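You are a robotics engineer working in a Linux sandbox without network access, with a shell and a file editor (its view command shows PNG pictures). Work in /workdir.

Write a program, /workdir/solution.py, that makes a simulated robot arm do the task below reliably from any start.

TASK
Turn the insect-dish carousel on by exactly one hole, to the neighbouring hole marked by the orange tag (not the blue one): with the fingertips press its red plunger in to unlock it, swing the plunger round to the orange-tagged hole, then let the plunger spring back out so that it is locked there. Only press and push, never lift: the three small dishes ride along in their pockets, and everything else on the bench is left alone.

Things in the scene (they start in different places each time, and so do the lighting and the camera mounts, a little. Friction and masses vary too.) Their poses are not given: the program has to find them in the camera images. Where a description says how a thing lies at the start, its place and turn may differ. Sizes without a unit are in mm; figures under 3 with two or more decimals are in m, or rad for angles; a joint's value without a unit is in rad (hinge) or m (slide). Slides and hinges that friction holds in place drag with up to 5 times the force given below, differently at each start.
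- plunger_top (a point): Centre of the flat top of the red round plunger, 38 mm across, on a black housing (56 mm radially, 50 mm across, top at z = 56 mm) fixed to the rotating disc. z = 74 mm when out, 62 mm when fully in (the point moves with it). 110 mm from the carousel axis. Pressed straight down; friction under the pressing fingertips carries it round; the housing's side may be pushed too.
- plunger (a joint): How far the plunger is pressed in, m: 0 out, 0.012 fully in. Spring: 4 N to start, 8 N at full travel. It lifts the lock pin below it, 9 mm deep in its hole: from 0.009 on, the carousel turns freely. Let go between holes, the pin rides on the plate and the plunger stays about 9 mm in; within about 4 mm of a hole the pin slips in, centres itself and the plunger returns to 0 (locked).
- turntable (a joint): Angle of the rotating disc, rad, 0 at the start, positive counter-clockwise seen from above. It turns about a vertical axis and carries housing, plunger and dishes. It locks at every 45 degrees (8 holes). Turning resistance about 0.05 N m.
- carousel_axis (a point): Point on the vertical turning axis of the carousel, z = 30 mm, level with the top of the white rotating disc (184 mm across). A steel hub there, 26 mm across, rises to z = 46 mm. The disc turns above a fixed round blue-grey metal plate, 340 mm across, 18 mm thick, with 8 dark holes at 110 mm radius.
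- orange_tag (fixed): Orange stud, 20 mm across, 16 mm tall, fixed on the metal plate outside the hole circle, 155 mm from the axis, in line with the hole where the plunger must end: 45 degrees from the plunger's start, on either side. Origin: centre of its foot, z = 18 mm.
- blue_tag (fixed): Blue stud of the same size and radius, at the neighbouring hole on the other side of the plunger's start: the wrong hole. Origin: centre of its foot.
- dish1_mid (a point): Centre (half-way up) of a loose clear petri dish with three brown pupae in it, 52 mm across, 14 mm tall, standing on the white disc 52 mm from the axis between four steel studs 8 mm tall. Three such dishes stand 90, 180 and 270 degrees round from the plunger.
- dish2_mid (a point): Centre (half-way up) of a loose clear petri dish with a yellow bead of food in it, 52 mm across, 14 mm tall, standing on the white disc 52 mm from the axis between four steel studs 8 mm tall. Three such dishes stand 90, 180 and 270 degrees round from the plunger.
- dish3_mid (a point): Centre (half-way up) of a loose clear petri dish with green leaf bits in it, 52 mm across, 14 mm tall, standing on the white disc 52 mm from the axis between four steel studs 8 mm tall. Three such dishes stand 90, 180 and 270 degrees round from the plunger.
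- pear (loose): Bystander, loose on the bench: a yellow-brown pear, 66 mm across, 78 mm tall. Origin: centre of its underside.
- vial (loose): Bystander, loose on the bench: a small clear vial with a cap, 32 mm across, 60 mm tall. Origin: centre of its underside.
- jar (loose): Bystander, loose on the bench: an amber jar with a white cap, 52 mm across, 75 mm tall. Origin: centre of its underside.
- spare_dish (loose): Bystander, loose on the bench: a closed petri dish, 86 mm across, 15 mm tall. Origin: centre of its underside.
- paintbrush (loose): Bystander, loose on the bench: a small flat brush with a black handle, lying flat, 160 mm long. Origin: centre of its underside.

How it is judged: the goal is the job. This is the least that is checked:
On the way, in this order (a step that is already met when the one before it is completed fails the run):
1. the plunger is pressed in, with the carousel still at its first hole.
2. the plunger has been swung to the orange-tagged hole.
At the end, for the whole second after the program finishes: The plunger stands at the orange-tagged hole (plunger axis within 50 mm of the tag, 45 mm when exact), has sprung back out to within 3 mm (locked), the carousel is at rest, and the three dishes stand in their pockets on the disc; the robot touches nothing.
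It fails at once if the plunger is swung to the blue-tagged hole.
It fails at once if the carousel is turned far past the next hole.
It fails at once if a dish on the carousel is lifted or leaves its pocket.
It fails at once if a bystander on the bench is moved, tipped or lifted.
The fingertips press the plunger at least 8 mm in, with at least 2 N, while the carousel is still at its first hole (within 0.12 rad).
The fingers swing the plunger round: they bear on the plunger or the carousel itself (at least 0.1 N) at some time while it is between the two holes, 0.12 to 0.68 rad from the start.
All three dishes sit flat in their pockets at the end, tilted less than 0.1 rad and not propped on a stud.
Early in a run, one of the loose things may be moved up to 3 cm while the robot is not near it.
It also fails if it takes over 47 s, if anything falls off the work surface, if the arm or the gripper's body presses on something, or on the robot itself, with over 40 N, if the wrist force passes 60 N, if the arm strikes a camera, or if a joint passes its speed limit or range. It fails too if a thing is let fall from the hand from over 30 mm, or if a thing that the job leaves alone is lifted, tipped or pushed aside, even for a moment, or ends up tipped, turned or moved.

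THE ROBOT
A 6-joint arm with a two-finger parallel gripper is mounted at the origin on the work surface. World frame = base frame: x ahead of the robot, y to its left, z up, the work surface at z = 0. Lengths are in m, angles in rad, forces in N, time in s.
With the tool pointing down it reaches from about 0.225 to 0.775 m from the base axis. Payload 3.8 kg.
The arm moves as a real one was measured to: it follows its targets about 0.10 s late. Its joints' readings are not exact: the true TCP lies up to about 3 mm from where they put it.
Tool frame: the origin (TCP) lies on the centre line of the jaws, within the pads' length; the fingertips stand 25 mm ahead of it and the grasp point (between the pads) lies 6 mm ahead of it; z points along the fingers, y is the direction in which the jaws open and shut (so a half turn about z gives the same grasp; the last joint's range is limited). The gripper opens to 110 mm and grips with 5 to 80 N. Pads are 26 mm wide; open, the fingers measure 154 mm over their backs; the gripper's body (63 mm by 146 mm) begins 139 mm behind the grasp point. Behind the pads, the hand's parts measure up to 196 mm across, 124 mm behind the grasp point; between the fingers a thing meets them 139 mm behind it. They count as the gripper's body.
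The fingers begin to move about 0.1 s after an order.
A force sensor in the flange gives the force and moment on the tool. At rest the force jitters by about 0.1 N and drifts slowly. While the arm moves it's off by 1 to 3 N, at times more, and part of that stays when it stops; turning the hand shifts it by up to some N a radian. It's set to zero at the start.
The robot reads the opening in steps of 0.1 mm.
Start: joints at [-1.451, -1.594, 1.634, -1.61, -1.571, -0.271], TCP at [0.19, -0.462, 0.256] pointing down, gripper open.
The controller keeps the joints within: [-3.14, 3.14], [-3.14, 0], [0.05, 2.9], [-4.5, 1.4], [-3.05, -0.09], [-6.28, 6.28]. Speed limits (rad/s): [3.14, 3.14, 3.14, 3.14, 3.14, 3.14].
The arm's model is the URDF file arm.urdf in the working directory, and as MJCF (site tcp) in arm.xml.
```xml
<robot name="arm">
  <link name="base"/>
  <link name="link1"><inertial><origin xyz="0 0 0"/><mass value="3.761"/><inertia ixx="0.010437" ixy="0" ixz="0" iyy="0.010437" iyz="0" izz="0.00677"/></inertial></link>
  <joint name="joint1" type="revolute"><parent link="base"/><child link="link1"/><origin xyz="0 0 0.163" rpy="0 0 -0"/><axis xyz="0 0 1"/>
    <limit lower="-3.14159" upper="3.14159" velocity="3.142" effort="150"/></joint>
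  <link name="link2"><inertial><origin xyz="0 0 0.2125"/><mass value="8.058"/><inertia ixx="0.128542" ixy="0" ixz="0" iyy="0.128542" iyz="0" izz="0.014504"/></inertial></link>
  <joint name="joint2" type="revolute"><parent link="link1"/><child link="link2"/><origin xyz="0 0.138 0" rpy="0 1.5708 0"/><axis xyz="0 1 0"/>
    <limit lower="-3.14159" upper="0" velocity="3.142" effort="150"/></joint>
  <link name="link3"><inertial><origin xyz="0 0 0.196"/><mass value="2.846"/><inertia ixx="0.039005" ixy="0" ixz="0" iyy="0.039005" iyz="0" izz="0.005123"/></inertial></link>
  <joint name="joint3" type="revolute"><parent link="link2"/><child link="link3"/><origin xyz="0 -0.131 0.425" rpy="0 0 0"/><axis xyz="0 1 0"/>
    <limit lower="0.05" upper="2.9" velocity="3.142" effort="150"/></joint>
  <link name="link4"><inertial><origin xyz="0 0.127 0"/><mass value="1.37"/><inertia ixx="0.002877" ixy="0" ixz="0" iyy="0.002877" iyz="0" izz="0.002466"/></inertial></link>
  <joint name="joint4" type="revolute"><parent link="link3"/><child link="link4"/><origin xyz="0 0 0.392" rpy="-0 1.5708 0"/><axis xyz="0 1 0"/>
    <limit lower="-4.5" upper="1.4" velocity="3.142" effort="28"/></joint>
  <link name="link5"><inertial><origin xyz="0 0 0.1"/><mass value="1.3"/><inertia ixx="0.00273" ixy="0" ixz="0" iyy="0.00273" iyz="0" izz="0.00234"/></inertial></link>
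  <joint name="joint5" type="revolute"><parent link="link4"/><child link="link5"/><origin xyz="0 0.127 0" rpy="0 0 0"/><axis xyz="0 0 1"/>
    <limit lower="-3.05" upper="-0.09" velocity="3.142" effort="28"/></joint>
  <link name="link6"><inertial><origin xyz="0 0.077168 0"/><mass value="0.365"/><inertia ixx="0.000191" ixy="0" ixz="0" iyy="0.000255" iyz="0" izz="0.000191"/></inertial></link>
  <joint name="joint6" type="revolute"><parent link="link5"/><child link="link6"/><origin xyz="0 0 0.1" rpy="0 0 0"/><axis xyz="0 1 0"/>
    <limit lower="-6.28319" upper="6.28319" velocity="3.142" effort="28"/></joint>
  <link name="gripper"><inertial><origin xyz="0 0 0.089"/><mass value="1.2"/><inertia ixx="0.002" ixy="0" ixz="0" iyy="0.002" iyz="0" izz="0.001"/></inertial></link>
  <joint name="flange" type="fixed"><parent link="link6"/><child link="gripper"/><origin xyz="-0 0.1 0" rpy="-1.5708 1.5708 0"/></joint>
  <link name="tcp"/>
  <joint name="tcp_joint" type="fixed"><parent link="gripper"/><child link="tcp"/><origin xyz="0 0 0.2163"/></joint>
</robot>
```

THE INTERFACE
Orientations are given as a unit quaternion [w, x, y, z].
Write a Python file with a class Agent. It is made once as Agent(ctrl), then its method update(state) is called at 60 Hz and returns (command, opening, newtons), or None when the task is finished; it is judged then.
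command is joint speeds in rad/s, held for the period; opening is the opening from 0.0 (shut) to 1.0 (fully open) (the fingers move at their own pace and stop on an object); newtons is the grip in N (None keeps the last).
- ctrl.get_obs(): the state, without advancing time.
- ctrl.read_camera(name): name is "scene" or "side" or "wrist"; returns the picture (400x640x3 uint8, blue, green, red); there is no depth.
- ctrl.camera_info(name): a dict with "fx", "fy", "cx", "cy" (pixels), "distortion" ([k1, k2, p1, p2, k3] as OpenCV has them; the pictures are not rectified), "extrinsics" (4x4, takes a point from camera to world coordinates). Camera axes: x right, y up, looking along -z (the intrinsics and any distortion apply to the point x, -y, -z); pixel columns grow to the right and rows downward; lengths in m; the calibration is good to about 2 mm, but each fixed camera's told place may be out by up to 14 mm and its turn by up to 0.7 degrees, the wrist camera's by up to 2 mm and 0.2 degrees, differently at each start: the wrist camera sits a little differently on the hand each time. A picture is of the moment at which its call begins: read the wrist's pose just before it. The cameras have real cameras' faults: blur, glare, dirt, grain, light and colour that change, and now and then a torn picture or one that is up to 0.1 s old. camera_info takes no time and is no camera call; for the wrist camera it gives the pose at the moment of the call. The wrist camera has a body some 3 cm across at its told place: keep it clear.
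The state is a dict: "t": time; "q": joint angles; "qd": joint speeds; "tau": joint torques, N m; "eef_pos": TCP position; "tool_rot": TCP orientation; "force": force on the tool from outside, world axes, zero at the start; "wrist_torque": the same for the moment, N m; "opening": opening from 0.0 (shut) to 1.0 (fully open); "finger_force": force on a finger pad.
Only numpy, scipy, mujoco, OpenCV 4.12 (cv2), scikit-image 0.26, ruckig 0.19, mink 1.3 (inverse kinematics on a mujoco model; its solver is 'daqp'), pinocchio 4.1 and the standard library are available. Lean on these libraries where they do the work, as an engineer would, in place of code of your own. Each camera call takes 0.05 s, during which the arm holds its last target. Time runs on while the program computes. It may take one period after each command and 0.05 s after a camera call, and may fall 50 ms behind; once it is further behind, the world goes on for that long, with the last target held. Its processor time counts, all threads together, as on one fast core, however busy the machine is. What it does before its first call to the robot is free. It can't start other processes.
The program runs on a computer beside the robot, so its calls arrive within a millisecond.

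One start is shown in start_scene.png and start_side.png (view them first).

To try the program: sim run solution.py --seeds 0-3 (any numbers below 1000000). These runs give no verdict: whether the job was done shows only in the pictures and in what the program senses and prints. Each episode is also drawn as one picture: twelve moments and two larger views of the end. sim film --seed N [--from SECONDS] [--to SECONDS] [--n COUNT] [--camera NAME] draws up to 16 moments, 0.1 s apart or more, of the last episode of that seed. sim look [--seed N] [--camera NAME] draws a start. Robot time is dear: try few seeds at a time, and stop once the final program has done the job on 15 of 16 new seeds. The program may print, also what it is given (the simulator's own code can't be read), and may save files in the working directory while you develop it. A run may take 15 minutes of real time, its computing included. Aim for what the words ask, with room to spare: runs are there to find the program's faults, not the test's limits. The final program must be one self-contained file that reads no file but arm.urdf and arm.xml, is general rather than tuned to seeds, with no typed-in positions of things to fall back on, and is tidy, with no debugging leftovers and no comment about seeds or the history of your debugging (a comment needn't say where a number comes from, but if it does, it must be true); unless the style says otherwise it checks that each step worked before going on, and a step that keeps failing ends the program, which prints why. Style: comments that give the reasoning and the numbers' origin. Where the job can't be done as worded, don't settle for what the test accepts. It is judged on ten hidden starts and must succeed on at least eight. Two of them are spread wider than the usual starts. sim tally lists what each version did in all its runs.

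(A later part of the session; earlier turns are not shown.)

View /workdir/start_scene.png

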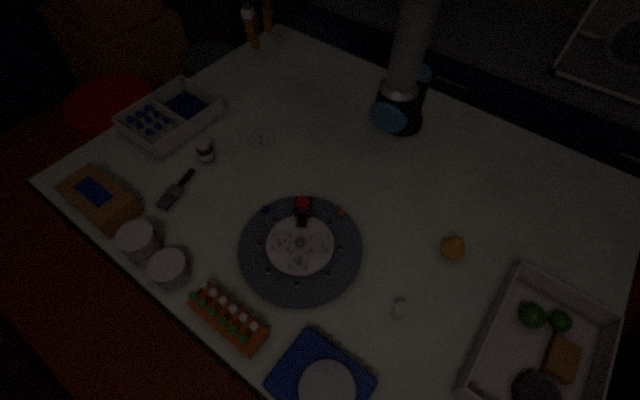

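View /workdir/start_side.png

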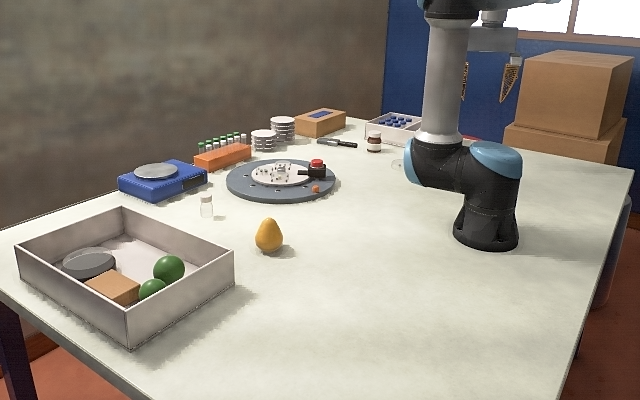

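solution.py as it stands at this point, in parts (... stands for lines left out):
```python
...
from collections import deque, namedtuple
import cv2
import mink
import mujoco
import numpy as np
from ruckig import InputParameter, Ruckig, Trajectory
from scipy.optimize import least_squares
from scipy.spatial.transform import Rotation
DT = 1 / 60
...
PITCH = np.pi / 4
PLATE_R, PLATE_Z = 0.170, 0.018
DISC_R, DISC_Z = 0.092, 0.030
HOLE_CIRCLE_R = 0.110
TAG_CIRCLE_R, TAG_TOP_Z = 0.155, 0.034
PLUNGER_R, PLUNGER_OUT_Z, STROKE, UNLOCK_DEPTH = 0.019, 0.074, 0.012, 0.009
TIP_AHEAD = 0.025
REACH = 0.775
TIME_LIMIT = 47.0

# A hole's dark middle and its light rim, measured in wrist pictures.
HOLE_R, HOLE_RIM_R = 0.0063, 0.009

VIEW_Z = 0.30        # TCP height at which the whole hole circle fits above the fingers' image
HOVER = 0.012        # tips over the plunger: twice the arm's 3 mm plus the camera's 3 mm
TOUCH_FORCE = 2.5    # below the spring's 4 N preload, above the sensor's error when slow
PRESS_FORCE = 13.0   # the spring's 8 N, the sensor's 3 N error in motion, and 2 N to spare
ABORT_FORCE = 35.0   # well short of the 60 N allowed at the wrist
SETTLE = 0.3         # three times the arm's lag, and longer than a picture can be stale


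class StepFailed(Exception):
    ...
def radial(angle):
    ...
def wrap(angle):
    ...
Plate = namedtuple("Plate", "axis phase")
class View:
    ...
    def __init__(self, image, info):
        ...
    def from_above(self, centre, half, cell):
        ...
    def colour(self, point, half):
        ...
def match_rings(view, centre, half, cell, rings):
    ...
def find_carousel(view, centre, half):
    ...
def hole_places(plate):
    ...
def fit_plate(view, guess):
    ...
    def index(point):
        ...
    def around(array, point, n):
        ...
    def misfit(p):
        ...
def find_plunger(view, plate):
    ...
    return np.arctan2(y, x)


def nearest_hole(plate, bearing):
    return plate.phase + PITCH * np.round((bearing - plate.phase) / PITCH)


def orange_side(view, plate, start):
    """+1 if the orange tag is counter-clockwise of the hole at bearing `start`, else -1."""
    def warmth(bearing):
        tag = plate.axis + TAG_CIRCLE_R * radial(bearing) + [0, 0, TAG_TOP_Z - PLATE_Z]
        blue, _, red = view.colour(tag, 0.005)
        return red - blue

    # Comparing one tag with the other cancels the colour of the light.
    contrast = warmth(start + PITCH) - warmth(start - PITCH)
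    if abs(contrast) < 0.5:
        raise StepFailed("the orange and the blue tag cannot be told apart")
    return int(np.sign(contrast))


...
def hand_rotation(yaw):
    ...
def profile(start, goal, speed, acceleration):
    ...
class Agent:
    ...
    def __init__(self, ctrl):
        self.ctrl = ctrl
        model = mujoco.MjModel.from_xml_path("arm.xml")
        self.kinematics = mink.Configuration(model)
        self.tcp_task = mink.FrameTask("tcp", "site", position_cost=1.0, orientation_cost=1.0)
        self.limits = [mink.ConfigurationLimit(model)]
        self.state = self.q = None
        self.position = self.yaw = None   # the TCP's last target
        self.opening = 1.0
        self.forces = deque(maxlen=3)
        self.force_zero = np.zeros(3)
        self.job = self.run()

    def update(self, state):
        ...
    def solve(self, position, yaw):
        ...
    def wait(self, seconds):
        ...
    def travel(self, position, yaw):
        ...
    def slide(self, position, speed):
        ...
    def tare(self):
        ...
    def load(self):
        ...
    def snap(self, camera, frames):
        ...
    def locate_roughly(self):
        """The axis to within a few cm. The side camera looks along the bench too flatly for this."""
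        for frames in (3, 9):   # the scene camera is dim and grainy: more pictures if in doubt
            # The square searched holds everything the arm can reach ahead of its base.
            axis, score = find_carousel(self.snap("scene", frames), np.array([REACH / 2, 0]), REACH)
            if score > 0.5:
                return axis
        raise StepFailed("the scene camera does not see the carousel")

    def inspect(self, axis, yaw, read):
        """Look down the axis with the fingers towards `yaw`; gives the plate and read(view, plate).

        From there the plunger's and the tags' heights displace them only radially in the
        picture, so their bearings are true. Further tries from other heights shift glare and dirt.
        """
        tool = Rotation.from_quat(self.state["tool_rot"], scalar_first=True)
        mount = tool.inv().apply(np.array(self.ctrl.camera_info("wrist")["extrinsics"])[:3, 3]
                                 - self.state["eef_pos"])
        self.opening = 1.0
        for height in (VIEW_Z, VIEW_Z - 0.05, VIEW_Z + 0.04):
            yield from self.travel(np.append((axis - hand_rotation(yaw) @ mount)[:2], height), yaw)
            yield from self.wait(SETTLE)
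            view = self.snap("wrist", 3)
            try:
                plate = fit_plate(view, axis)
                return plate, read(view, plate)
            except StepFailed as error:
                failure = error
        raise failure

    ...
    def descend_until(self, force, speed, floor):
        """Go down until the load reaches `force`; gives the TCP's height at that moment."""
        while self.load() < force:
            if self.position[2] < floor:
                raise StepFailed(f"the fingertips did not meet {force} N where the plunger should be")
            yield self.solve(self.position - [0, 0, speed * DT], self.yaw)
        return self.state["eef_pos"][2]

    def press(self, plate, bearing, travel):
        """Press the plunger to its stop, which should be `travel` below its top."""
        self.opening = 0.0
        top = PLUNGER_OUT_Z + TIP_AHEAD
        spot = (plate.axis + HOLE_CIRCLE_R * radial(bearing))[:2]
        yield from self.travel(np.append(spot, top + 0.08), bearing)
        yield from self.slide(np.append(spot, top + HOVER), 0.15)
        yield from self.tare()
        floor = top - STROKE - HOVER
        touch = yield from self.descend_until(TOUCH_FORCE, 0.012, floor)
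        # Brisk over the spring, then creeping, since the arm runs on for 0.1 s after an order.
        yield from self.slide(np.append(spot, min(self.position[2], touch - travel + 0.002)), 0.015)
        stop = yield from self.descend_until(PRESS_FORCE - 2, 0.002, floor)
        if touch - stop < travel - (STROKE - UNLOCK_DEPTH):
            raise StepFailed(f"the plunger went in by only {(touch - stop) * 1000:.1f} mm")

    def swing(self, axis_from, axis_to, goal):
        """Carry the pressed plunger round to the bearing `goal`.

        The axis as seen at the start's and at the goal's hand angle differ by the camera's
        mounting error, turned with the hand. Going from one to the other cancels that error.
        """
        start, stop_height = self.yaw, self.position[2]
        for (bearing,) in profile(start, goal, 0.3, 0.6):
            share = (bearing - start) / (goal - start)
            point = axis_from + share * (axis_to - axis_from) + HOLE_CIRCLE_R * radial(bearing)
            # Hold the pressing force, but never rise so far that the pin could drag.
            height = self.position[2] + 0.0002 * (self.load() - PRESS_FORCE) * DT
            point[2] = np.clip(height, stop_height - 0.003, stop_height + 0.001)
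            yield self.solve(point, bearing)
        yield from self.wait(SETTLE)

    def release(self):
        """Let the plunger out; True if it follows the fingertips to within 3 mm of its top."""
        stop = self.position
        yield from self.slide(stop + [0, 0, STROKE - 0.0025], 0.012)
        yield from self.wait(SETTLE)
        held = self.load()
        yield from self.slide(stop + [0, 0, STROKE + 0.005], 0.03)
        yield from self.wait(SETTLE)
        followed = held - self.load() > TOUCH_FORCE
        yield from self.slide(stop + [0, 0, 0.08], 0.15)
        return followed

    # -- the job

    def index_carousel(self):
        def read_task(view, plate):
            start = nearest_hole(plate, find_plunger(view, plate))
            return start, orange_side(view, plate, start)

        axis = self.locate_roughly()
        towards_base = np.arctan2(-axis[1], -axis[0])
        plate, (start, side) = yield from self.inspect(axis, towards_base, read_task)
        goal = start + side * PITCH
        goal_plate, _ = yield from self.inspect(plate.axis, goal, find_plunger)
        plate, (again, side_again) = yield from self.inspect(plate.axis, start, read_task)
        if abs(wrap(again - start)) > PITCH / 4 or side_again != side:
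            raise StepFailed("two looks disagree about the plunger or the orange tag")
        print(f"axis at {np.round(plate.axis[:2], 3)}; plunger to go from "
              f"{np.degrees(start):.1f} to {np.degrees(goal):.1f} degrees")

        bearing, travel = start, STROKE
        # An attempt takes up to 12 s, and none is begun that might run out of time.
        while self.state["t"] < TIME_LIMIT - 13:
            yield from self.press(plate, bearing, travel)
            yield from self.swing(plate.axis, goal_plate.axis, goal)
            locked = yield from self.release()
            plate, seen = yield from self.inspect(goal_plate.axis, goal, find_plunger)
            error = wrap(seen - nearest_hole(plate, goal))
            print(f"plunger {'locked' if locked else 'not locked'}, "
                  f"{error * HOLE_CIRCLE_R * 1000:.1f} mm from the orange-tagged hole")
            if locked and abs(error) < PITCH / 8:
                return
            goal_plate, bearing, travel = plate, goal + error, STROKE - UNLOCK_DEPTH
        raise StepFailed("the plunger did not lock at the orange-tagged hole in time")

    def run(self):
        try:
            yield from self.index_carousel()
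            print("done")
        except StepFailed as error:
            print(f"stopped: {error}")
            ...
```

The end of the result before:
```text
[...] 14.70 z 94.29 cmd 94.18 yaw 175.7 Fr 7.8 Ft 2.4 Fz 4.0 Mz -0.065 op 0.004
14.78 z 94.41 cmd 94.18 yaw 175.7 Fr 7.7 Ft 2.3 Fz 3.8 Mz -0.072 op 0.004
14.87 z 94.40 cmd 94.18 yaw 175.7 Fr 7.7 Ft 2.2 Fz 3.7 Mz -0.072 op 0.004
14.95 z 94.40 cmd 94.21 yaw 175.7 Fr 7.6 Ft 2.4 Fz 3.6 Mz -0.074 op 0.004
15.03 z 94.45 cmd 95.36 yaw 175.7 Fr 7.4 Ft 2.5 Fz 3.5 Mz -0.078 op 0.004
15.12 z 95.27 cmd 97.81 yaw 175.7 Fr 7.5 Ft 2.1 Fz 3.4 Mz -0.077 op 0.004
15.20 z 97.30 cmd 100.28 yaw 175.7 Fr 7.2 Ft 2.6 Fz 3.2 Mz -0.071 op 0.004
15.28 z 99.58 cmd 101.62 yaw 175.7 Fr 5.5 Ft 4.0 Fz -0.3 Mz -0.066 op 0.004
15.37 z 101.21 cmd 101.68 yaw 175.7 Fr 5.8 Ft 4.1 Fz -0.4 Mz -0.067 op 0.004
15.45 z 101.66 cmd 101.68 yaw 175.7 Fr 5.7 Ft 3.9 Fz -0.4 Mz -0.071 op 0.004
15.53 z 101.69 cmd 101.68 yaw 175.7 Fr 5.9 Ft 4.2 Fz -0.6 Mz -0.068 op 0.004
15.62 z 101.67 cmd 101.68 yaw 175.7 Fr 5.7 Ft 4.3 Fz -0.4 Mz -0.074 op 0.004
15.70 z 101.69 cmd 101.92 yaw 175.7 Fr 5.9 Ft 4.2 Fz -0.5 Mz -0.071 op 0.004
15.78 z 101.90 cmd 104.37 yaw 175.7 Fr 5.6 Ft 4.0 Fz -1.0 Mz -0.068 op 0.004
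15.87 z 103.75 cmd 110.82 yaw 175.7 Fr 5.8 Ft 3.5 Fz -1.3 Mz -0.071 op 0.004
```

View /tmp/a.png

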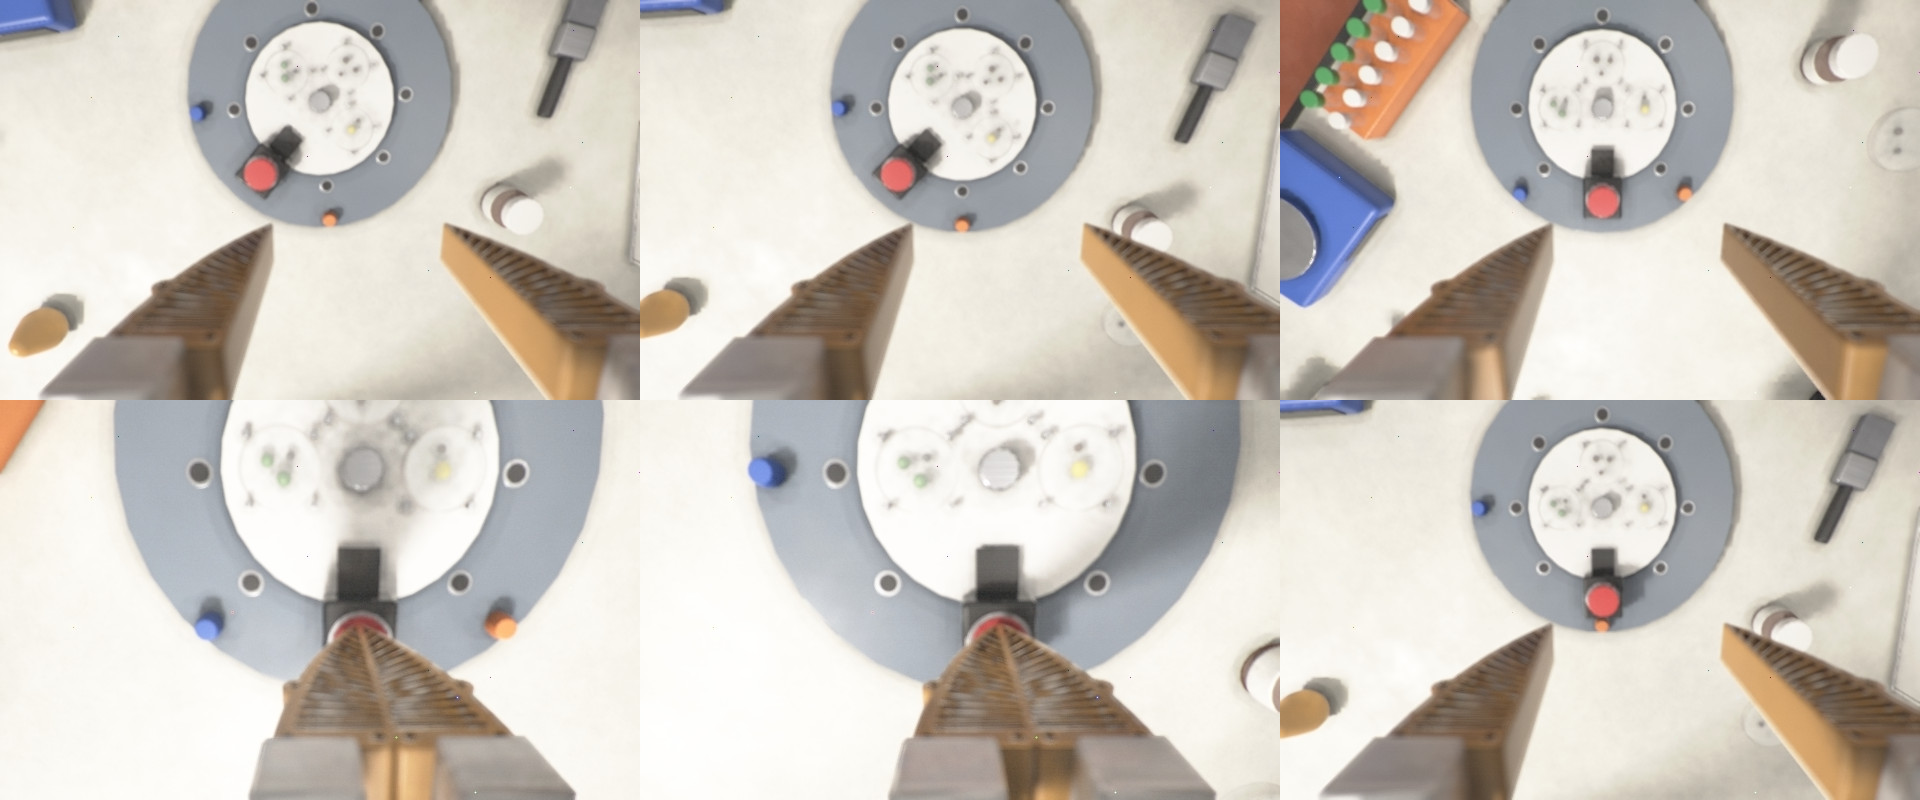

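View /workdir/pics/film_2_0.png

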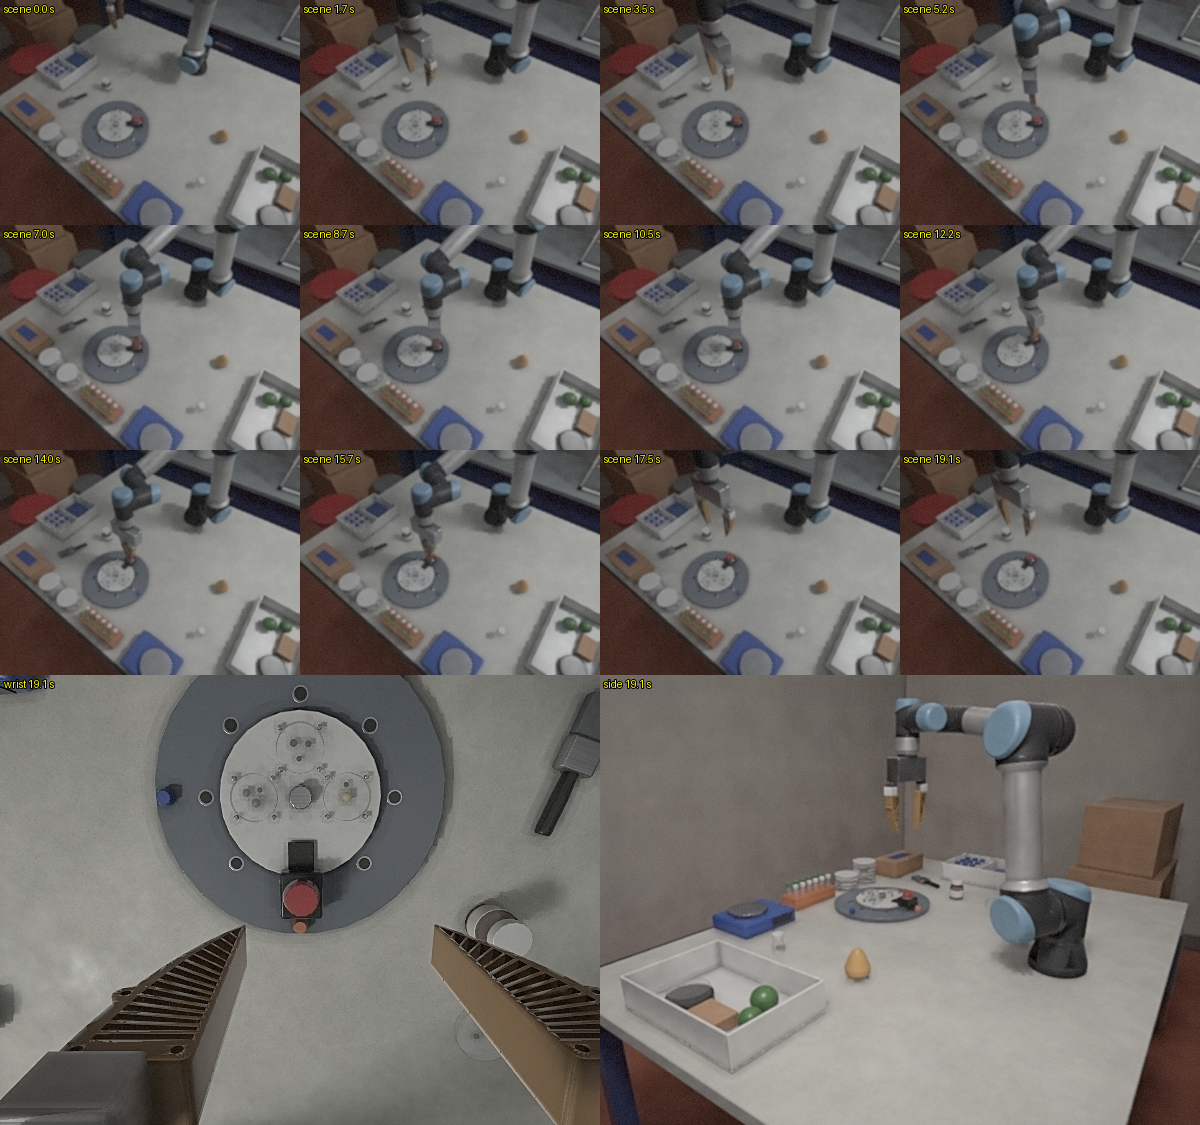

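```bash
cd /workdir; python3 - <<'EOF'
s=open('solution.py').read()
def rep(a,b):
    global s
    assert s.count(a)==1,a
    s=s.replace(a,b)
rep('''            yield from self.travel(np.append((axis - hand_rotation(yaw) @ mount)[:2], height), yaw)
            yield from self.wait(SETTLE)
            view = self.snap("wrist", 3)
            try:
''','''            try:
                yield from self.travel(np.append((axis - hand_rotation(yaw) @ mount)[:2], height), yaw)
                yield from self.wait(SETTLE)
                view = self.snap("wrist", 3)
''')
a=s.index("    def press("); b=s.index("    def swing(")
s=s[:a]+'''    def press(self, plate, bearing):
        """Press the plunger to its stop with the shut fingertips."""
        self.opening = 0.0
        top = PLUNGER_OUT_Z + TIP_AHEAD
        spot = (plate.axis + HOLE_CIRCLE_R * radial(bearing))[:2]
        yield from self.travel(np.append(spot, top + CLEARANCE), bearing)
        yield from self.slide(np.append(spot, top + HOVER), 0.15)
        yield from self.tare()
        floor = top - STROKE - HOVER
        touch = yield from self.descend_until(TOUCH_FORCE, 0.012, floor)
        if self.stop_z is None:   # only at the first press is the plunger sure to be fully out
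            self.stop_z = touch - STROKE
        # Brisk over the spring, then creeping. The arm runs on for 0.1 s, and it yields about
        # 1 mm to 14 N (measured), so at 2 mm/s the force overshoots by about 2 N.
        yield from self.slide(np.append(spot, min(self.position[2], self.stop_z + 0.001)), 0.015)
        reached = yield from self.descend_until(PRESS_FORCE - 2, 0.002, floor)
        depth = STROKE - (reached - self.stop_z)
        if depth < UNLOCK_DEPTH:
            raise StepFailed(f"the plunger went in by only {depth * 1000:.1f} mm")

'''+s[b:]
a=s.index("    def index_carousel("); b=s.index("    def run(")
s=s[:a]+'''    def index_carousel(self):
        axis = self.locate_roughly()
        towards_base = np.arctan2(-axis[1], -axis[0])
        plate, seen = yield from self.inspect(axis, towards_base, find_plunger)
        start = nearest_hole(plate, seen)

        # Two more looks, with the hand turned as it will be at the swing's start and at its end.
        plate, (seen, side) = yield from self.inspect(plate.axis, start, read_marks)
        goal = start + side * PITCH
        goal_plate, (_, side_again) = yield from self.inspect(plate.axis, goal, read_marks)
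        # The plunger is locked at its hole now, so any offset seen is the camera's own bias.
        bias = wrap(seen - nearest_hole(plate, start))
        if abs(bias) > PITCH / 8 or side_again != side:
            raise StepFailed("the looks disagree about the plunger or the orange tag")
        print(f"axis at {np.round(plate.axis[:2], 3)}; plunger to go from "
              f"{np.degrees(start):.1f} to {np.degrees(goal):.1f} degrees")

        bearing = start
        while self.state["t"] < TIME_LIMIT - ATTEMPT_TIME:
            yield from self.press(plate, bearing)
            yield from self.swing(plate.axis, goal_plate.axis, goal)
            locked = yield from self.release()
            plate, seen = yield from self.inspect(goal_plate.axis, goal, find_plunger)
            error = wrap(seen - bias - nearest_hole(plate, goal))
            print(f"plunger {'locked' if locked else 'not locked'}, "
                  f"{error * HOLE_CIRCLE_R * 1000:.1f} mm from the orange-tagged hole")
            if locked and abs(error) < PITCH / 8:
                return
            goal_plate, bearing = plate, goal + error
        raise StepFailed("the plunger did not lock at the orange-tagged hole in time")

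'''+s[b:]
rep('''def orange_side(view, plate, start):
    """+1 if the orange tag is counter-clockwise of the hole at bearing `start`, else -1."""
    def warmth''','''def read_marks(view, plate):
    """The plunger's bearing, and +1 if the orange tag is counter-clockwise of it, else -1."""
    plunger = find_plunger(view, plate)
    start = nearest_hole(plate, plunger)

    def warmth''')
rep("    return int(np.sign(contrast))","    return plunger, int(np.sign(contrast))")
rep("stop + [0, 0, 0.08]","stop + [0, 0, CLEARANCE]")
rep("TOUCH_FORCE = ","CLEARANCE = 0.08     # tips this far over the plunger clear every bystander (78 mm at most)\nTOUCH_FORCE = ")
rep("stale\n","stale\nATTEMPT_TIME = 14.0  # press, swing, release and look take about this long (measured)\n")
rep("        self.opening = 1.0\n        self.forces","        self.stop_z = None                # the TCP's height with the plunger fully in\n        self.opening = 1.0\n        self.forces")
open('solution.py','w').write(s)
EOF
cat solution.py dev/tail.py > dev/logged.py
cat dev/logged.py - > dev/short.py <<'EOF'
_B2=Agent
class Agent(_B2):
    first=True
    def swing(s,a,b,g):
        if s.first: g-=np.sign(g-s.yaw)*0.09; s.first=False
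        yield from super().swing(a,b,g)
EOF
sim run dev/short.py --seeds 4; sim run dev/logged.py --seeds 5-8
```

```text
seed 4: ran (30.03 s, 0.05 s of it while the program computed)
  peaks (forces smoothed over 0.04 s; joint_speed as a share of its limit): {'wrist_N': 15.31, 'joint_speed': 0.41}
  printed:
    axis at [ 0.653 -0.106]; plunger to go from 136.0 to 181.0 degrees
    plunger not locked, -8.2 mm from the orange-tagged hole
    plunger locked, 0.7 mm from the orange-tagged hole
    done
seed 4 drawn, picture: /workdir/pics/film_3_4.png
1 run
seed 5: ran (19.72 s)
  peaks (forces smoothed over 0.04 s; joint_speed as a share of its limit): {'wrist_N': 13.8, 'joint_speed': 0.41}
  printed:
    axis at [0.566 0.16 ]; plunger to go from 165.4 to 120.4 degrees
    plunger locked, -1.7 mm from the orange-tagged hole
    done
seed 6: ran (19.15 s)
  peaks (forces smoothed over 0.04 s; joint_speed as a share of its limit): {'wrist_N': 14.0, 'joint_speed': 0.41}
  printed:
    axis at [ 0.566 -0.047]; plunger to go from 163.5 to 118.5 degrees
    plunger locked, -1.2 mm from the orange-tagged hole
    done
seed 7: ran (19.95 s)
  peaks (forces smoothed over 0.04 s; joint_speed as a share of its limit): {'wrist_N': 16.01, 'joint_speed': 0.41}
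  printed:
    axis at [0.602 0.099]; plunger to go from 153.3 to 198.3 degrees
    plunger locked, 0.6 mm from the orange-tagged hole
    done
seed 8: ran (19.63 s)
  peaks (forces smoothed over 0.04 s; joint_speed as a share of its limit): {'wrist_N': 14.72, 'joint_speed': 0.41}
  printed:
    axis at [0.618 0.027]; plunger to go from -144.8 to -99.8 degrees
    plunger locked, 1.5 mm from the orange-tagged hole
    done
seed 5 drawn, picture: /workdir/pics/film_7_5.png
seed 6 drawn, picture: /workdir/pics/film_7_6.png
seed 7 drawn, picture: /workdir/pics/film_7_7.png
seed 8 drawn, picture: /workdir/pics/film_7_8.png
4 run
```

```bash
cd /workdir; cat > dev/margins.py <<'EOF'
import sys; sys.path.insert(0,'.')
import pickle,glob,cv2,numpy as np
import solution as S
from solution import *
np.set_printoptions(suppress=True,linewidth=200,precision=2)
rows=[]
for f in sorted(glob.glob('dev/run_*.pkl'))[int(sys.argv[1]):]:
    L,V,M=pickle.load(open(f,'rb'))
    v=View(V[0][3],V[0][1]); sc,pl=match_rings(v,np.array([REACH/2,0,.024]),REACH,.005,[(DISC_R,1),(PLATE_R,0),(.2,1)])
    b=np.unravel_index(sc.argmax(),sc.shape); ax=pl[b]; far=np.linalg.norm(pl-ax,axis=2)>.1
    print(f[-10:],'scene %.2f second %.2f'%(sc[b],sc[far].max()),'views',len(V))
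    tiles=[]
    for cam,info,t,im in V[1:]:
        v=View(im,info); low=v.pose[2,3]<.35
        try: p=fit_plate(v,ax)
        except StepFailed as e: print('   fail',low,e); continue
        ax=p.axis
        if low:
            # arm of the housing on the white disc, against the hole pattern
            yaw=np.arctan2(v.pose[1,0],v.pose[0,0])-np.pi/2; h=nearest_hole(p,yaw); e=radial(h); tt=radial(h+np.pi/2)
            pic,P=v.from_above(p.axis+.068*e+[0,0,.018],.04,.0005); d=P-p.axis; m=(abs(d@e-.068)<.008)&(abs(d@tt)<.024)
            g=pic[...,1]; dark=m&(g<(np.percentile(g[m],10)+np.percentile(g[m],90))/2)
            print('   pressed: offset mm %.2f'%((d@tt)[dark].mean()/.068*110))
        else:
            s,P=match_rings(v,p.axis*[1,1,0]+[0,0,.018],.135,.001,[(HOLE_R,0),(HOLE_RIM_R,1),(.011,.4)])
            hs=np.array([s[np.linalg.norm((P-h)[...,:2],axis=2)<.004].max() for h in hole_places(p)])
            b=find_plunger(v,p); st=nearest_hole(p,b)
            c=v.colour(p.axis+.11*radial(b)+[0,0,.056],.008)
            w=[(lambda c:c[2]-c[0])(v.colour(p.axis+.155*radial(st+k*PITCH)+[0,0,.016],.005)) for k in(-1,1)]
            print('  ',p.axis*1e3,hs,'bias %.1f red %.2f'%((b-st)*110,c[2]-c[1]),np.array(w))
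        tiles.append(cv2.resize(im[:300,150:500],None,fx=.9,fy=.9))
    t0,t1=M[0][1],M[1][1]; k=(L[:,0]>t0)&(L[:,0]<t1); print('   Fz swing %.1f..%.1f'%(L[k,6].min(),L[k,6].max()),'z range %.2f'%(np.ptp(L[k,3])*1e3),'stop z %.1f'%(L[k,3][0]*1e3), 'held/free',L[np.searchsorted(L[:,0],[t1+1.2,t1+1.95]),6])
    rows.append(np.hstack((tiles[:5]+tiles[-1:]+[tiles[0]*0]*6)[:6]))
for i in range(0,len(rows),6): cv2.imwrite(f'/tmp/m{i//6}.png',np.vstack(rows[i:i+6]))
EOF
python3 dev/margins.py 0
```

View /tmp/m0.png

```text
225843.pkl scene 0.72 second 0.32 views 7
   [ 650.27 -102.94   18.4 ] [ 0.79  0.81 -0.11  0.81  0.86  0.88  0.83  0.82] bias 0.9 red 0.71 [-0.59  0.72]
   [ 650.31 -103.     18.43] [ 0.8   0.83 -0.12  0.82  0.86  0.87  0.83  0.83] bias 0.9 red 0.72 [-0.59  0.72]
   [ 649.55 -102.12   18.33] [ 0.8   0.8  -0.06  0.81  0.87  0.87  0.83  0.83] bias 0.8 red 0.68 [-0.57  0.71]
   pressed: offset mm 0.30
   fail True the wrist camera sees only 1 holes
   [ 650.29 -102.98   18.46] [ 0.8   0.83  0.84 -0.06  0.86  0.86  0.84  0.83] bias 1.9 red 0.79 [-0.04 -0.07]
   Fz swing 11.3..14.9 z range 0.22 stop z 85.4 held/free [ 3.66 -0.66]
315874.pkl scene 0.68 second 0.36 views 10
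   [ 654.56 -106.42   16.31] [ 0.84  0.84  0.83 -0.09  0.8   0.83  0.83  0.84] bias 0.1 red 0.75 [-0.69  0.73]
   [ 653.48 -106.48   16.17] [ 0.84  0.83  0.82 -0.09  0.81  0.84  0.83  0.85] bias -0.1 red 0.75 [-0.7   0.74]
   [ 654.7  -106.31   16.49] [ 0.85  0.84  0.83 -0.11  0.81  0.83  0.83  0.85] bias 0.1 red 0.75 [-0.7   0.72]
   pressed: offset mm -4.32
   pressed: offset mm -8.82
   [ 654.72 -106.26   16.57] [ 0.84  0.84  0.82  0.81 -0.13  0.84  0.84  0.84] bias -8.3 red 0.67 [-0.12 -0.11]
   pressed: offset mm -8.90
   pressed: offset mm -0.10
   [ 654.73 -106.26   16.55] [ 0.85  0.84  0.82  0.81 -0.13  0.84  0.84  0.84] bias 0.6 red 0.68 [-0.12 -0.11]
   Fz swing 11.7..14.8 z range 0.18 stop z 85.4 held/free [0.18 0.45]
342698.pkl scene 0.72 second 0.35 views 7
   [565.81 -47.14  19.25] [0.86 0.86 0.8  0.14 0.84 0.87 0.88 0.86] bias 0.4 red 0.65 [ 0.49 -0.52]
   [565.52 -47.48  19.15] [ 0.85  0.84  0.8  -0.13  0.81  0.86  0.86  0.86] bias -0.1 red 0.44 [ 0.47 -0.55]
   [563.88 -46.65  19.37] [ 0.84  0.79  0.75 -0.04  0.84  0.87  0.87  0.86] bias 0.1 red 0.67 [ 0.63 -0.54]
   pressed: offset mm 0.38
   pressed: offset mm -2.44
   [564.   -46.84  18.73] [ 0.86  0.79 -0.16  0.82  0.85  0.86  0.87  0.86] bias -1.4 red 0.44 [-0.14 -0.13]
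   Fz swing 11.1..13.3 z range 0.11 stop z 85.1 held/free [ 4.25 -0.44]
343377.pkl scene 0.75 second 0.32 views 7
   [567.21 161.64  16.98] [ 0.78  0.81  0.85 -0.09  0.74  0.78  0.79  0.76] bias 1.2 red 0.81 [ 0.69 -0.7 ]
   [565.74 160.43  16.64] [ 0.77  0.79  0.84 -0.12  0.75  0.81  0.79  0.78] bias 1.1 red 0.82 [ 0.72 -0.69]
   [563.03 159.99  16.37] [ 0.77  0.78  0.84 -0.1   0.76  0.79  0.79  0.78] bias 1.0 red 0.82 [ 0.71 -0.7 ]
   fail True the wrist camera sees only 2 holes
   pressed: offset mm -2.31
   [563.05 159.84  16.36] [ 0.77  0.79 -0.11  0.77  0.76  0.79  0.79  0.78] bias -0.6 red 0.72 [-0.05 -0.07]
   Fz swing 11.2..13.7 z range 0.11 stop z 85.2 held/free [ 4.27 -0.45]
344485.pkl scene 0.71 second 0.40 views 7
   [616.63  27.2   18.11] [ 0.88  0.86  0.82  0.81 -0.02  0.85  0.86  0.88] bias -0.3 red 0.80 [-0.6   0.69]
   [617.5   27.13  18.35] [ 0.87  0.85  0.83  0.81 -0.08  0.84  0.86  0.88] bias -0.2 red 0.83 [-0.59  0.7 ]
   [617.93  28.39  18.17] [ 0.86  0.85  0.83  0.82 -0.12  0.84  0.85  0.87] bias 0.1 red 0.82 [-0.61  0.71]
   pressed: offset mm -0.12
   fail True the wrist camera sees only 2 holes
   [617.93  28.39  18.14] [ 0.87  0.85  0.83  0.81  0.86 -0.09  0.85  0.88] bias 1.4 red 0.80 [-0.08 -0.11]
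   Fz swing 11.6..13.8 z range 0.11 stop z 85.3 held/free [ 4.5  -0.76]
345214.pkl scene 0.87 second 0.28 views 7
   [602.4   98.85  18.5 ] [0.81 0.83 0.79 0.05 0.79 0.78 0.81 0.83] bias 0.5 red 0.67 [-0.82  0.65]
   [601.66  99.03  18.25] [ 0.87  0.81  0.79 -0.01  0.78  0.79  0.81  0.84] bias 0.6 red 0.65 [-0.81  0.66]
   [602.66  98.87  18.61] [ 0.88  0.81  0.79 -0.04  0.79  0.78  0.8   0.83] bias 0.5 red 0.67 [-0.83  0.65]
   pressed: offset mm 1.07
   pressed: offset mm 1.34
   [602.67  98.86  18.46] [0.88 0.81 0.79 0.82 0.22 0.78 0.8  0.82] bias 1.2 red 0.75 [-0.25 -0.26]
   Fz swing 11.1..14.5 z range 0.20 stop z 85.3 held/free [ 4.13 -0.75]
```

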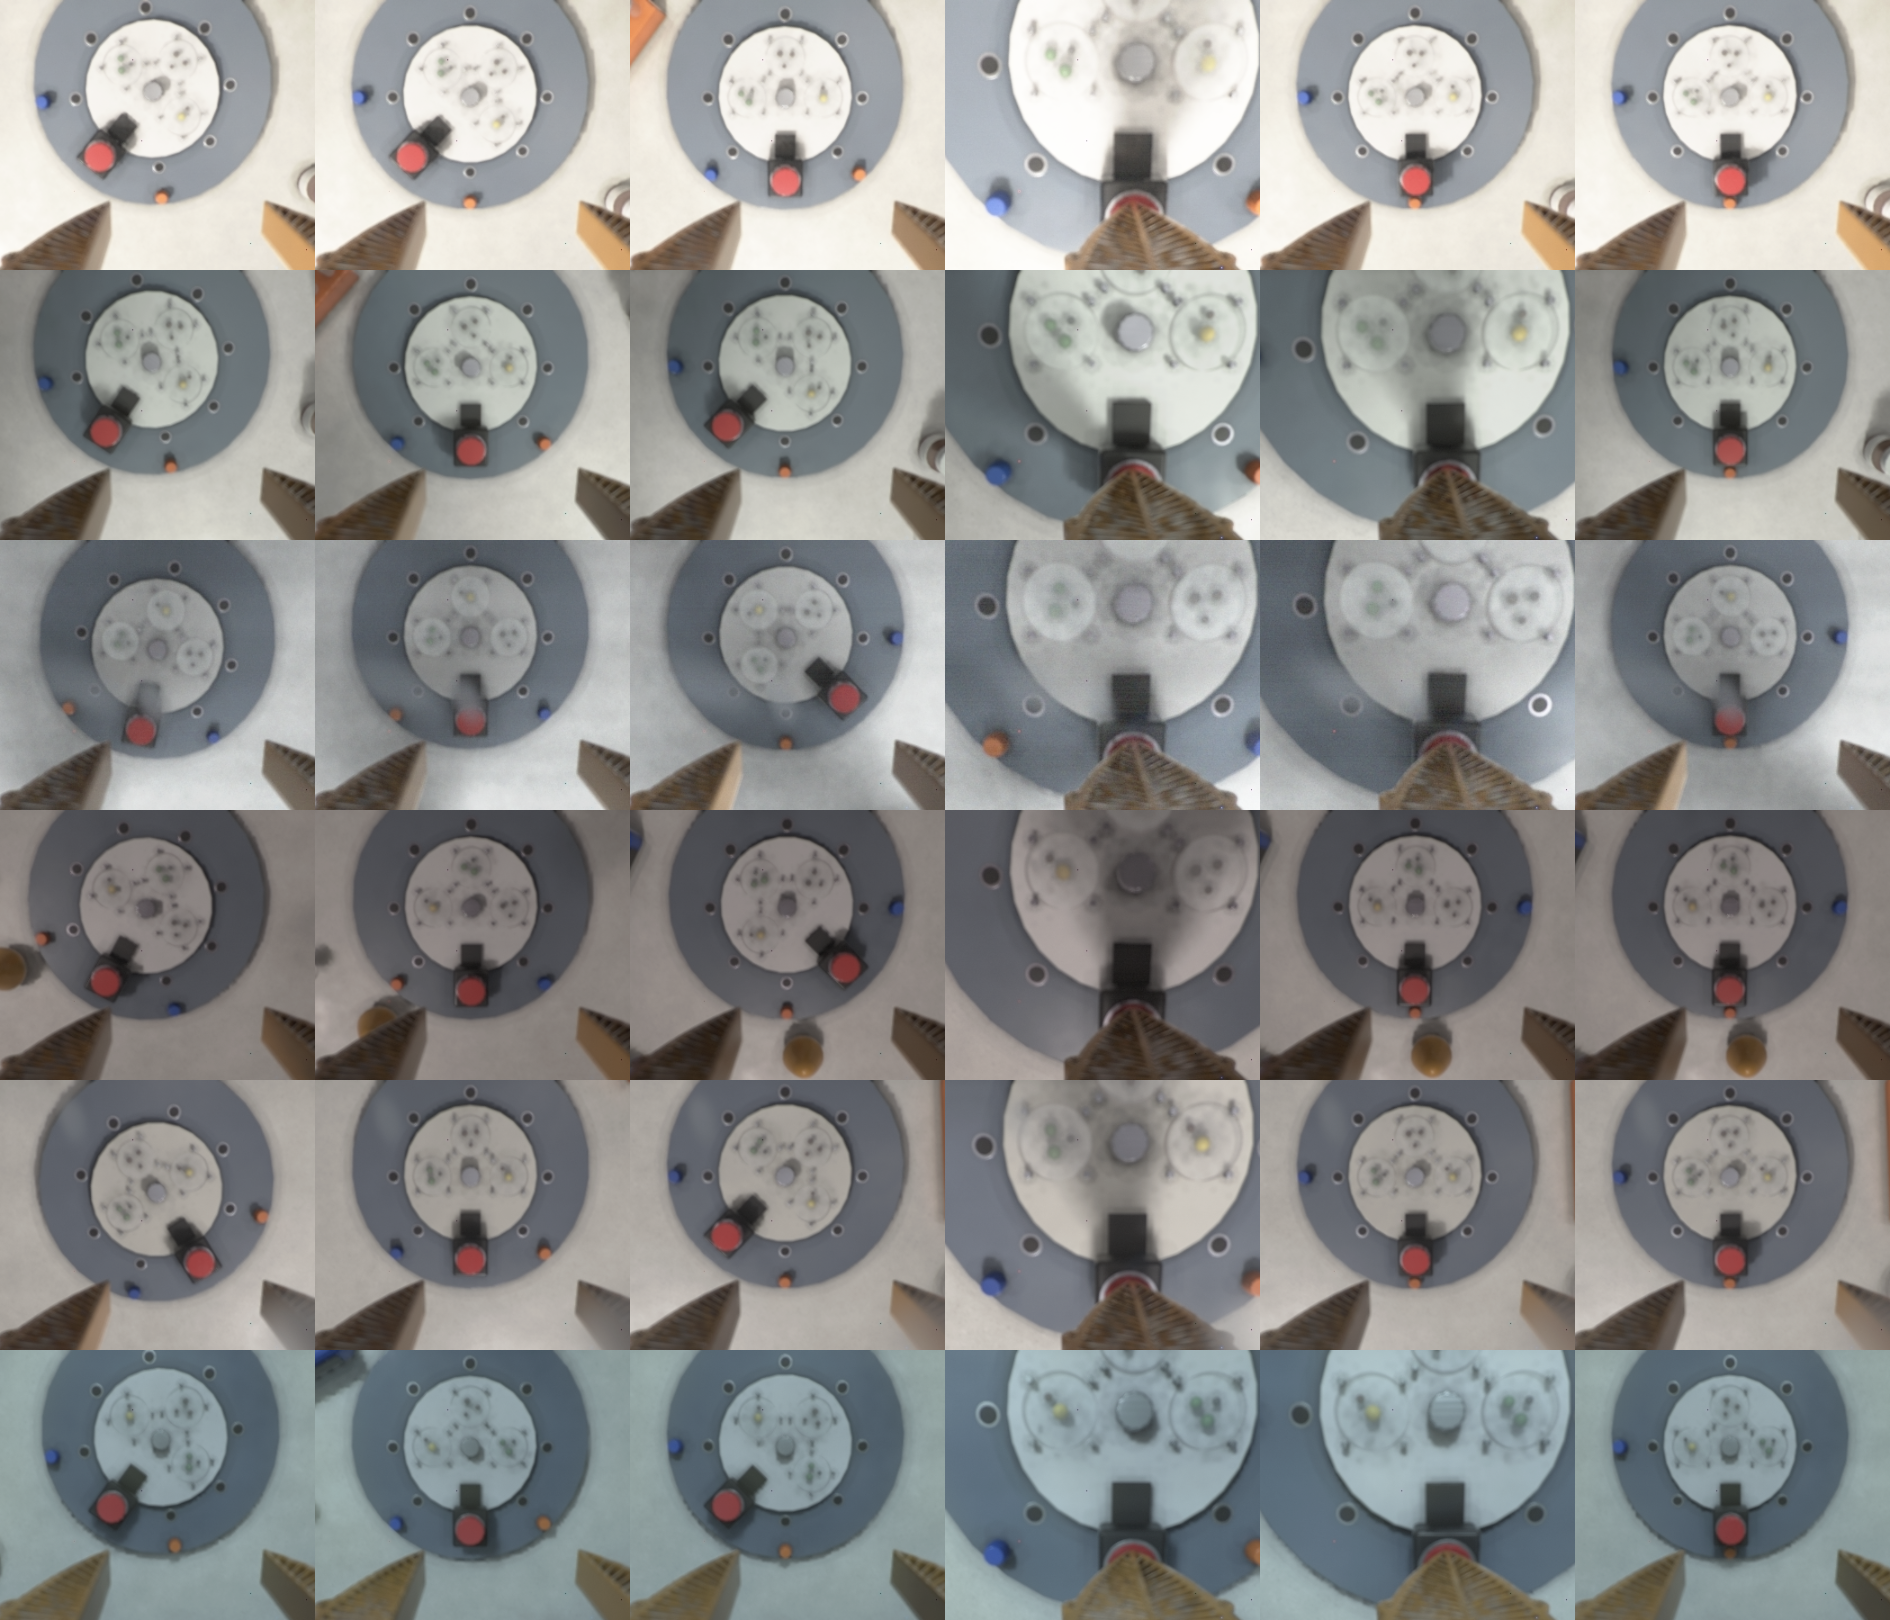

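```bash
cd /workdir; cat > dev/slip.py <<'EOF'
import sys; sys.path.insert(0,'.')
import pickle,glob,cv2,numpy as np
from solution import *
np.set_printoptions(suppress=True,linewidth=200,precision=2)
for f in sorted(glob.glob('dev/run_*.pkl'))[int(sys.argv[1]):]:
    L,V,M=pickle.load(open(f,'rb')); low=[v for v in V if v[0]=='wrist' and v[1]['extrinsics'][2][3]<.35]
    a0,a1,g=M[0][2]; out=[]
    y0=L[np.searchsorted(L[:,0],M[0][1])-1,10]
    for (c,info,t,im),ax,yaw in zip(low,(a0,a1),(y0,g)):
        v=View(im,info); h=y0+PITCH*round((yaw-y0)/PITCH); e=radial(h); tt=radial(h+np.pi/2)
        hs=[]
        for k in(-2,-1,1,2):
            p=ax*[1,1,0]+[0,0,.018]+.11*radial(h+k*PITCH); s,P=match_rings(v,p,.009,.0005,[(HOLE_R,0),(HOLE_RIM_R,1),(.011,.4)])
            w=np.maximum(s-.8*s.max(),0); q=np.tensordot(w,P,2)/w.sum()-ax; hs.append([q@e,q@tt])
        hs=np.array(hs); ref=.11*radial(np.array([-2,-1,1,2])*PITCH)[:,:2]
        fit=least_squares(lambda p:(p[:2]+(1+p[3])*(ref+p[2]*ref[:,::-1]*[-1,1])-hs).ravel(),np.zeros(4)).x
        pic,P=v.from_above(ax*[1,1,0]+.07*e+[0,0,.036],.04,.00025); d=P-ax; m=abs(d@e-.07)<.007
        b=np.round((d@tt)[m]/.00025).astype(int)+120; ok=(b>=0)&(b<240); pr=np.bincount(b[ok],pic[...,1][m][ok])/np.bincount(b[ok])
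        gr=np.gradient(cv2.GaussianBlur(pr[:,None],(0,0),3).ravel()); mid=((gr.argmin()+gr.argmax())/2-120)*.00025
        out.append([fit[0]*1e3,(fit[1]+fit[2]*.11)*1e3,mid*1e3,((mid-fit[1])/(.07-fit[0])-fit[2])*110])
    print(f[-10:],'side',np.sign(g-y0),'[plate rad, hole tang, arm tang, plunger-hole mm]',np.array(out[0]),np.array(out[1]))
EOF
python3 dev/slip.py 0
```

```text
225843.pkl side 1.0 [plate rad, hole tang, arm tang, plunger-hole mm] [ 1.83  2.54  2.5  -0.06] [2.31 1.02 2.38 2.24]
315874.pkl side 1.0 [plate rad, hole tang, arm tang, plunger-hole mm] [ 2.05  1.84  1.5  -0.59] [ 2.64  0.24 -4.88 -8.39]
342698.pkl side -1.0 [plate rad, hole tang, arm tang, plunger-hole mm] [2.35 1.43 1.5  0.2 ] [ 1.38  2.69  1.38 -1.96]
343377.pkl side -1.0 [plate rad, hole tang, arm tang, plunger-hole mm] [2.41 1.44 1.63 0.31] [ 1.33  2.31  1.13 -1.92]
344485.pkl side 1.0 [plate rad, hole tang, arm tang, plunger-hole mm] [ 2.17 -0.62 -0.75 -0.22] [ 1.15 -1.47 -0.75  1.14]
345214.pkl side 1.0 [plate rad, hole tang, arm tang, plunger-hole mm] [1.42 1.54 2.25 1.16] [1.73 0.12 0.88 1.21]
```

```bash
cd /workdir; python3 - <<'EOF'
s=open('solution.py').read()
def rep(a,b):
    global s
    assert s.count(a)==1,a
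    s=s.replace(a,b)
rep('''        picture, so their bearings are true. Further tries from other heights shift glare and dirt.
''','''        picture, so their bearings are true. Further tries are made from a little aside: that
        moves things some 30 pixels, out from under a smudge on the lens or a patch of glare.
''')
rep('''        for height in (VIEW_Z, VIEW_Z - 0.05, VIEW_Z + 0.04):
            try:
                yield from self.travel(np.append((axis - hand_rotation(yaw) @ mount)[:2], height), yaw)
''','''        for aside, height in (([0, 0, 0], VIEW_Z), ([0.045, 0, 0], VIEW_Z + 0.03), ([0, 0.04, 0], VIEW_Z)):
            try:
                place = axis + hand_rotation(yaw) @ (aside - mount)
                yield from self.travel(np.append(place[:2], height), yaw)
''')
rep('''            # The square searched holds everything the arm can reach ahead of its base.
''','''            # The square searched covers all that the arm can reach ahead of its base.
''')
open('solution.py','w').write(s)
EOF
cat solution.py dev/tail.py > dev/logged.py
cat dev/logged.py - > dev/fallback.py <<'EOF'
_B2=Agent
class Agent(_B2):
    def inspect(s,axis,yaw,read):
        n=[0]
        def r(v,p):
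            out=read(v,p); n[0]+=1; print('  view',n[0],np.round(p.axis*1e3,1),round(p.phase,4),out)
            if n[0]<3: raise StepFailed('forced')
            return out
        return (yield from super().inspect(axis,yaw,r))
EOF
sim run dev/fallback.py --seeds 6
```

```text
seed 6: ran (26.88 s)
  peaks (forces smoothed over 0.04 s; joint_speed as a share of its limit): {'wrist_N': 13.63, 'joint_speed': 0.41}
  printed:
      view 1 [565.8 -47.1  19.3] 0.4969 2.8564977401284795
      view 2 [566.2 -47.9  19.1] 0.4971 2.8225368922801297
      view 3 [565.3 -47.1  18.7] 0.497 2.8583213301696
      view 1 [565.5 -47.5  19.1] 0.4972 (np.float64(2.854683214403609), -1)
      view 2 [565.7 -48.1  19.1] 0.4974 (np.float64(2.8859562212989873), -1)
      view 3 [565.  -47.2  18.7] 0.497 (np.float64(2.856262615838493), -1)
      view 1 [563.9 -46.7  19.1] 0.4979 (np.float64(2.8557239998270685), -1)
      view 2 [563.7 -46.9  18.5] 0.4977 (np.float64(2.856307539618517), -1)
      view 3 [563.7 -46.3  18.5] 0.4972 (np.float64(2.853845927070753), -1)
    axis at [ 0.565 -0.047]; plunger to go from 163.5 to 118.5 degrees
      view 1 [564.  -46.8  18.9] 0.4979 2.055208596291944
      view 2 [563.8 -46.9  18.5] 0.4971 2.086917554442327
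      view 3 [563.7 -46.3  18.5] 0.4973 2.06063578209559
    plunger locked, -1.2 mm from the orange-tagged hole
    done
seed 6 drawn, picture: /workdir/pics/film_8_6.png
1 run
```

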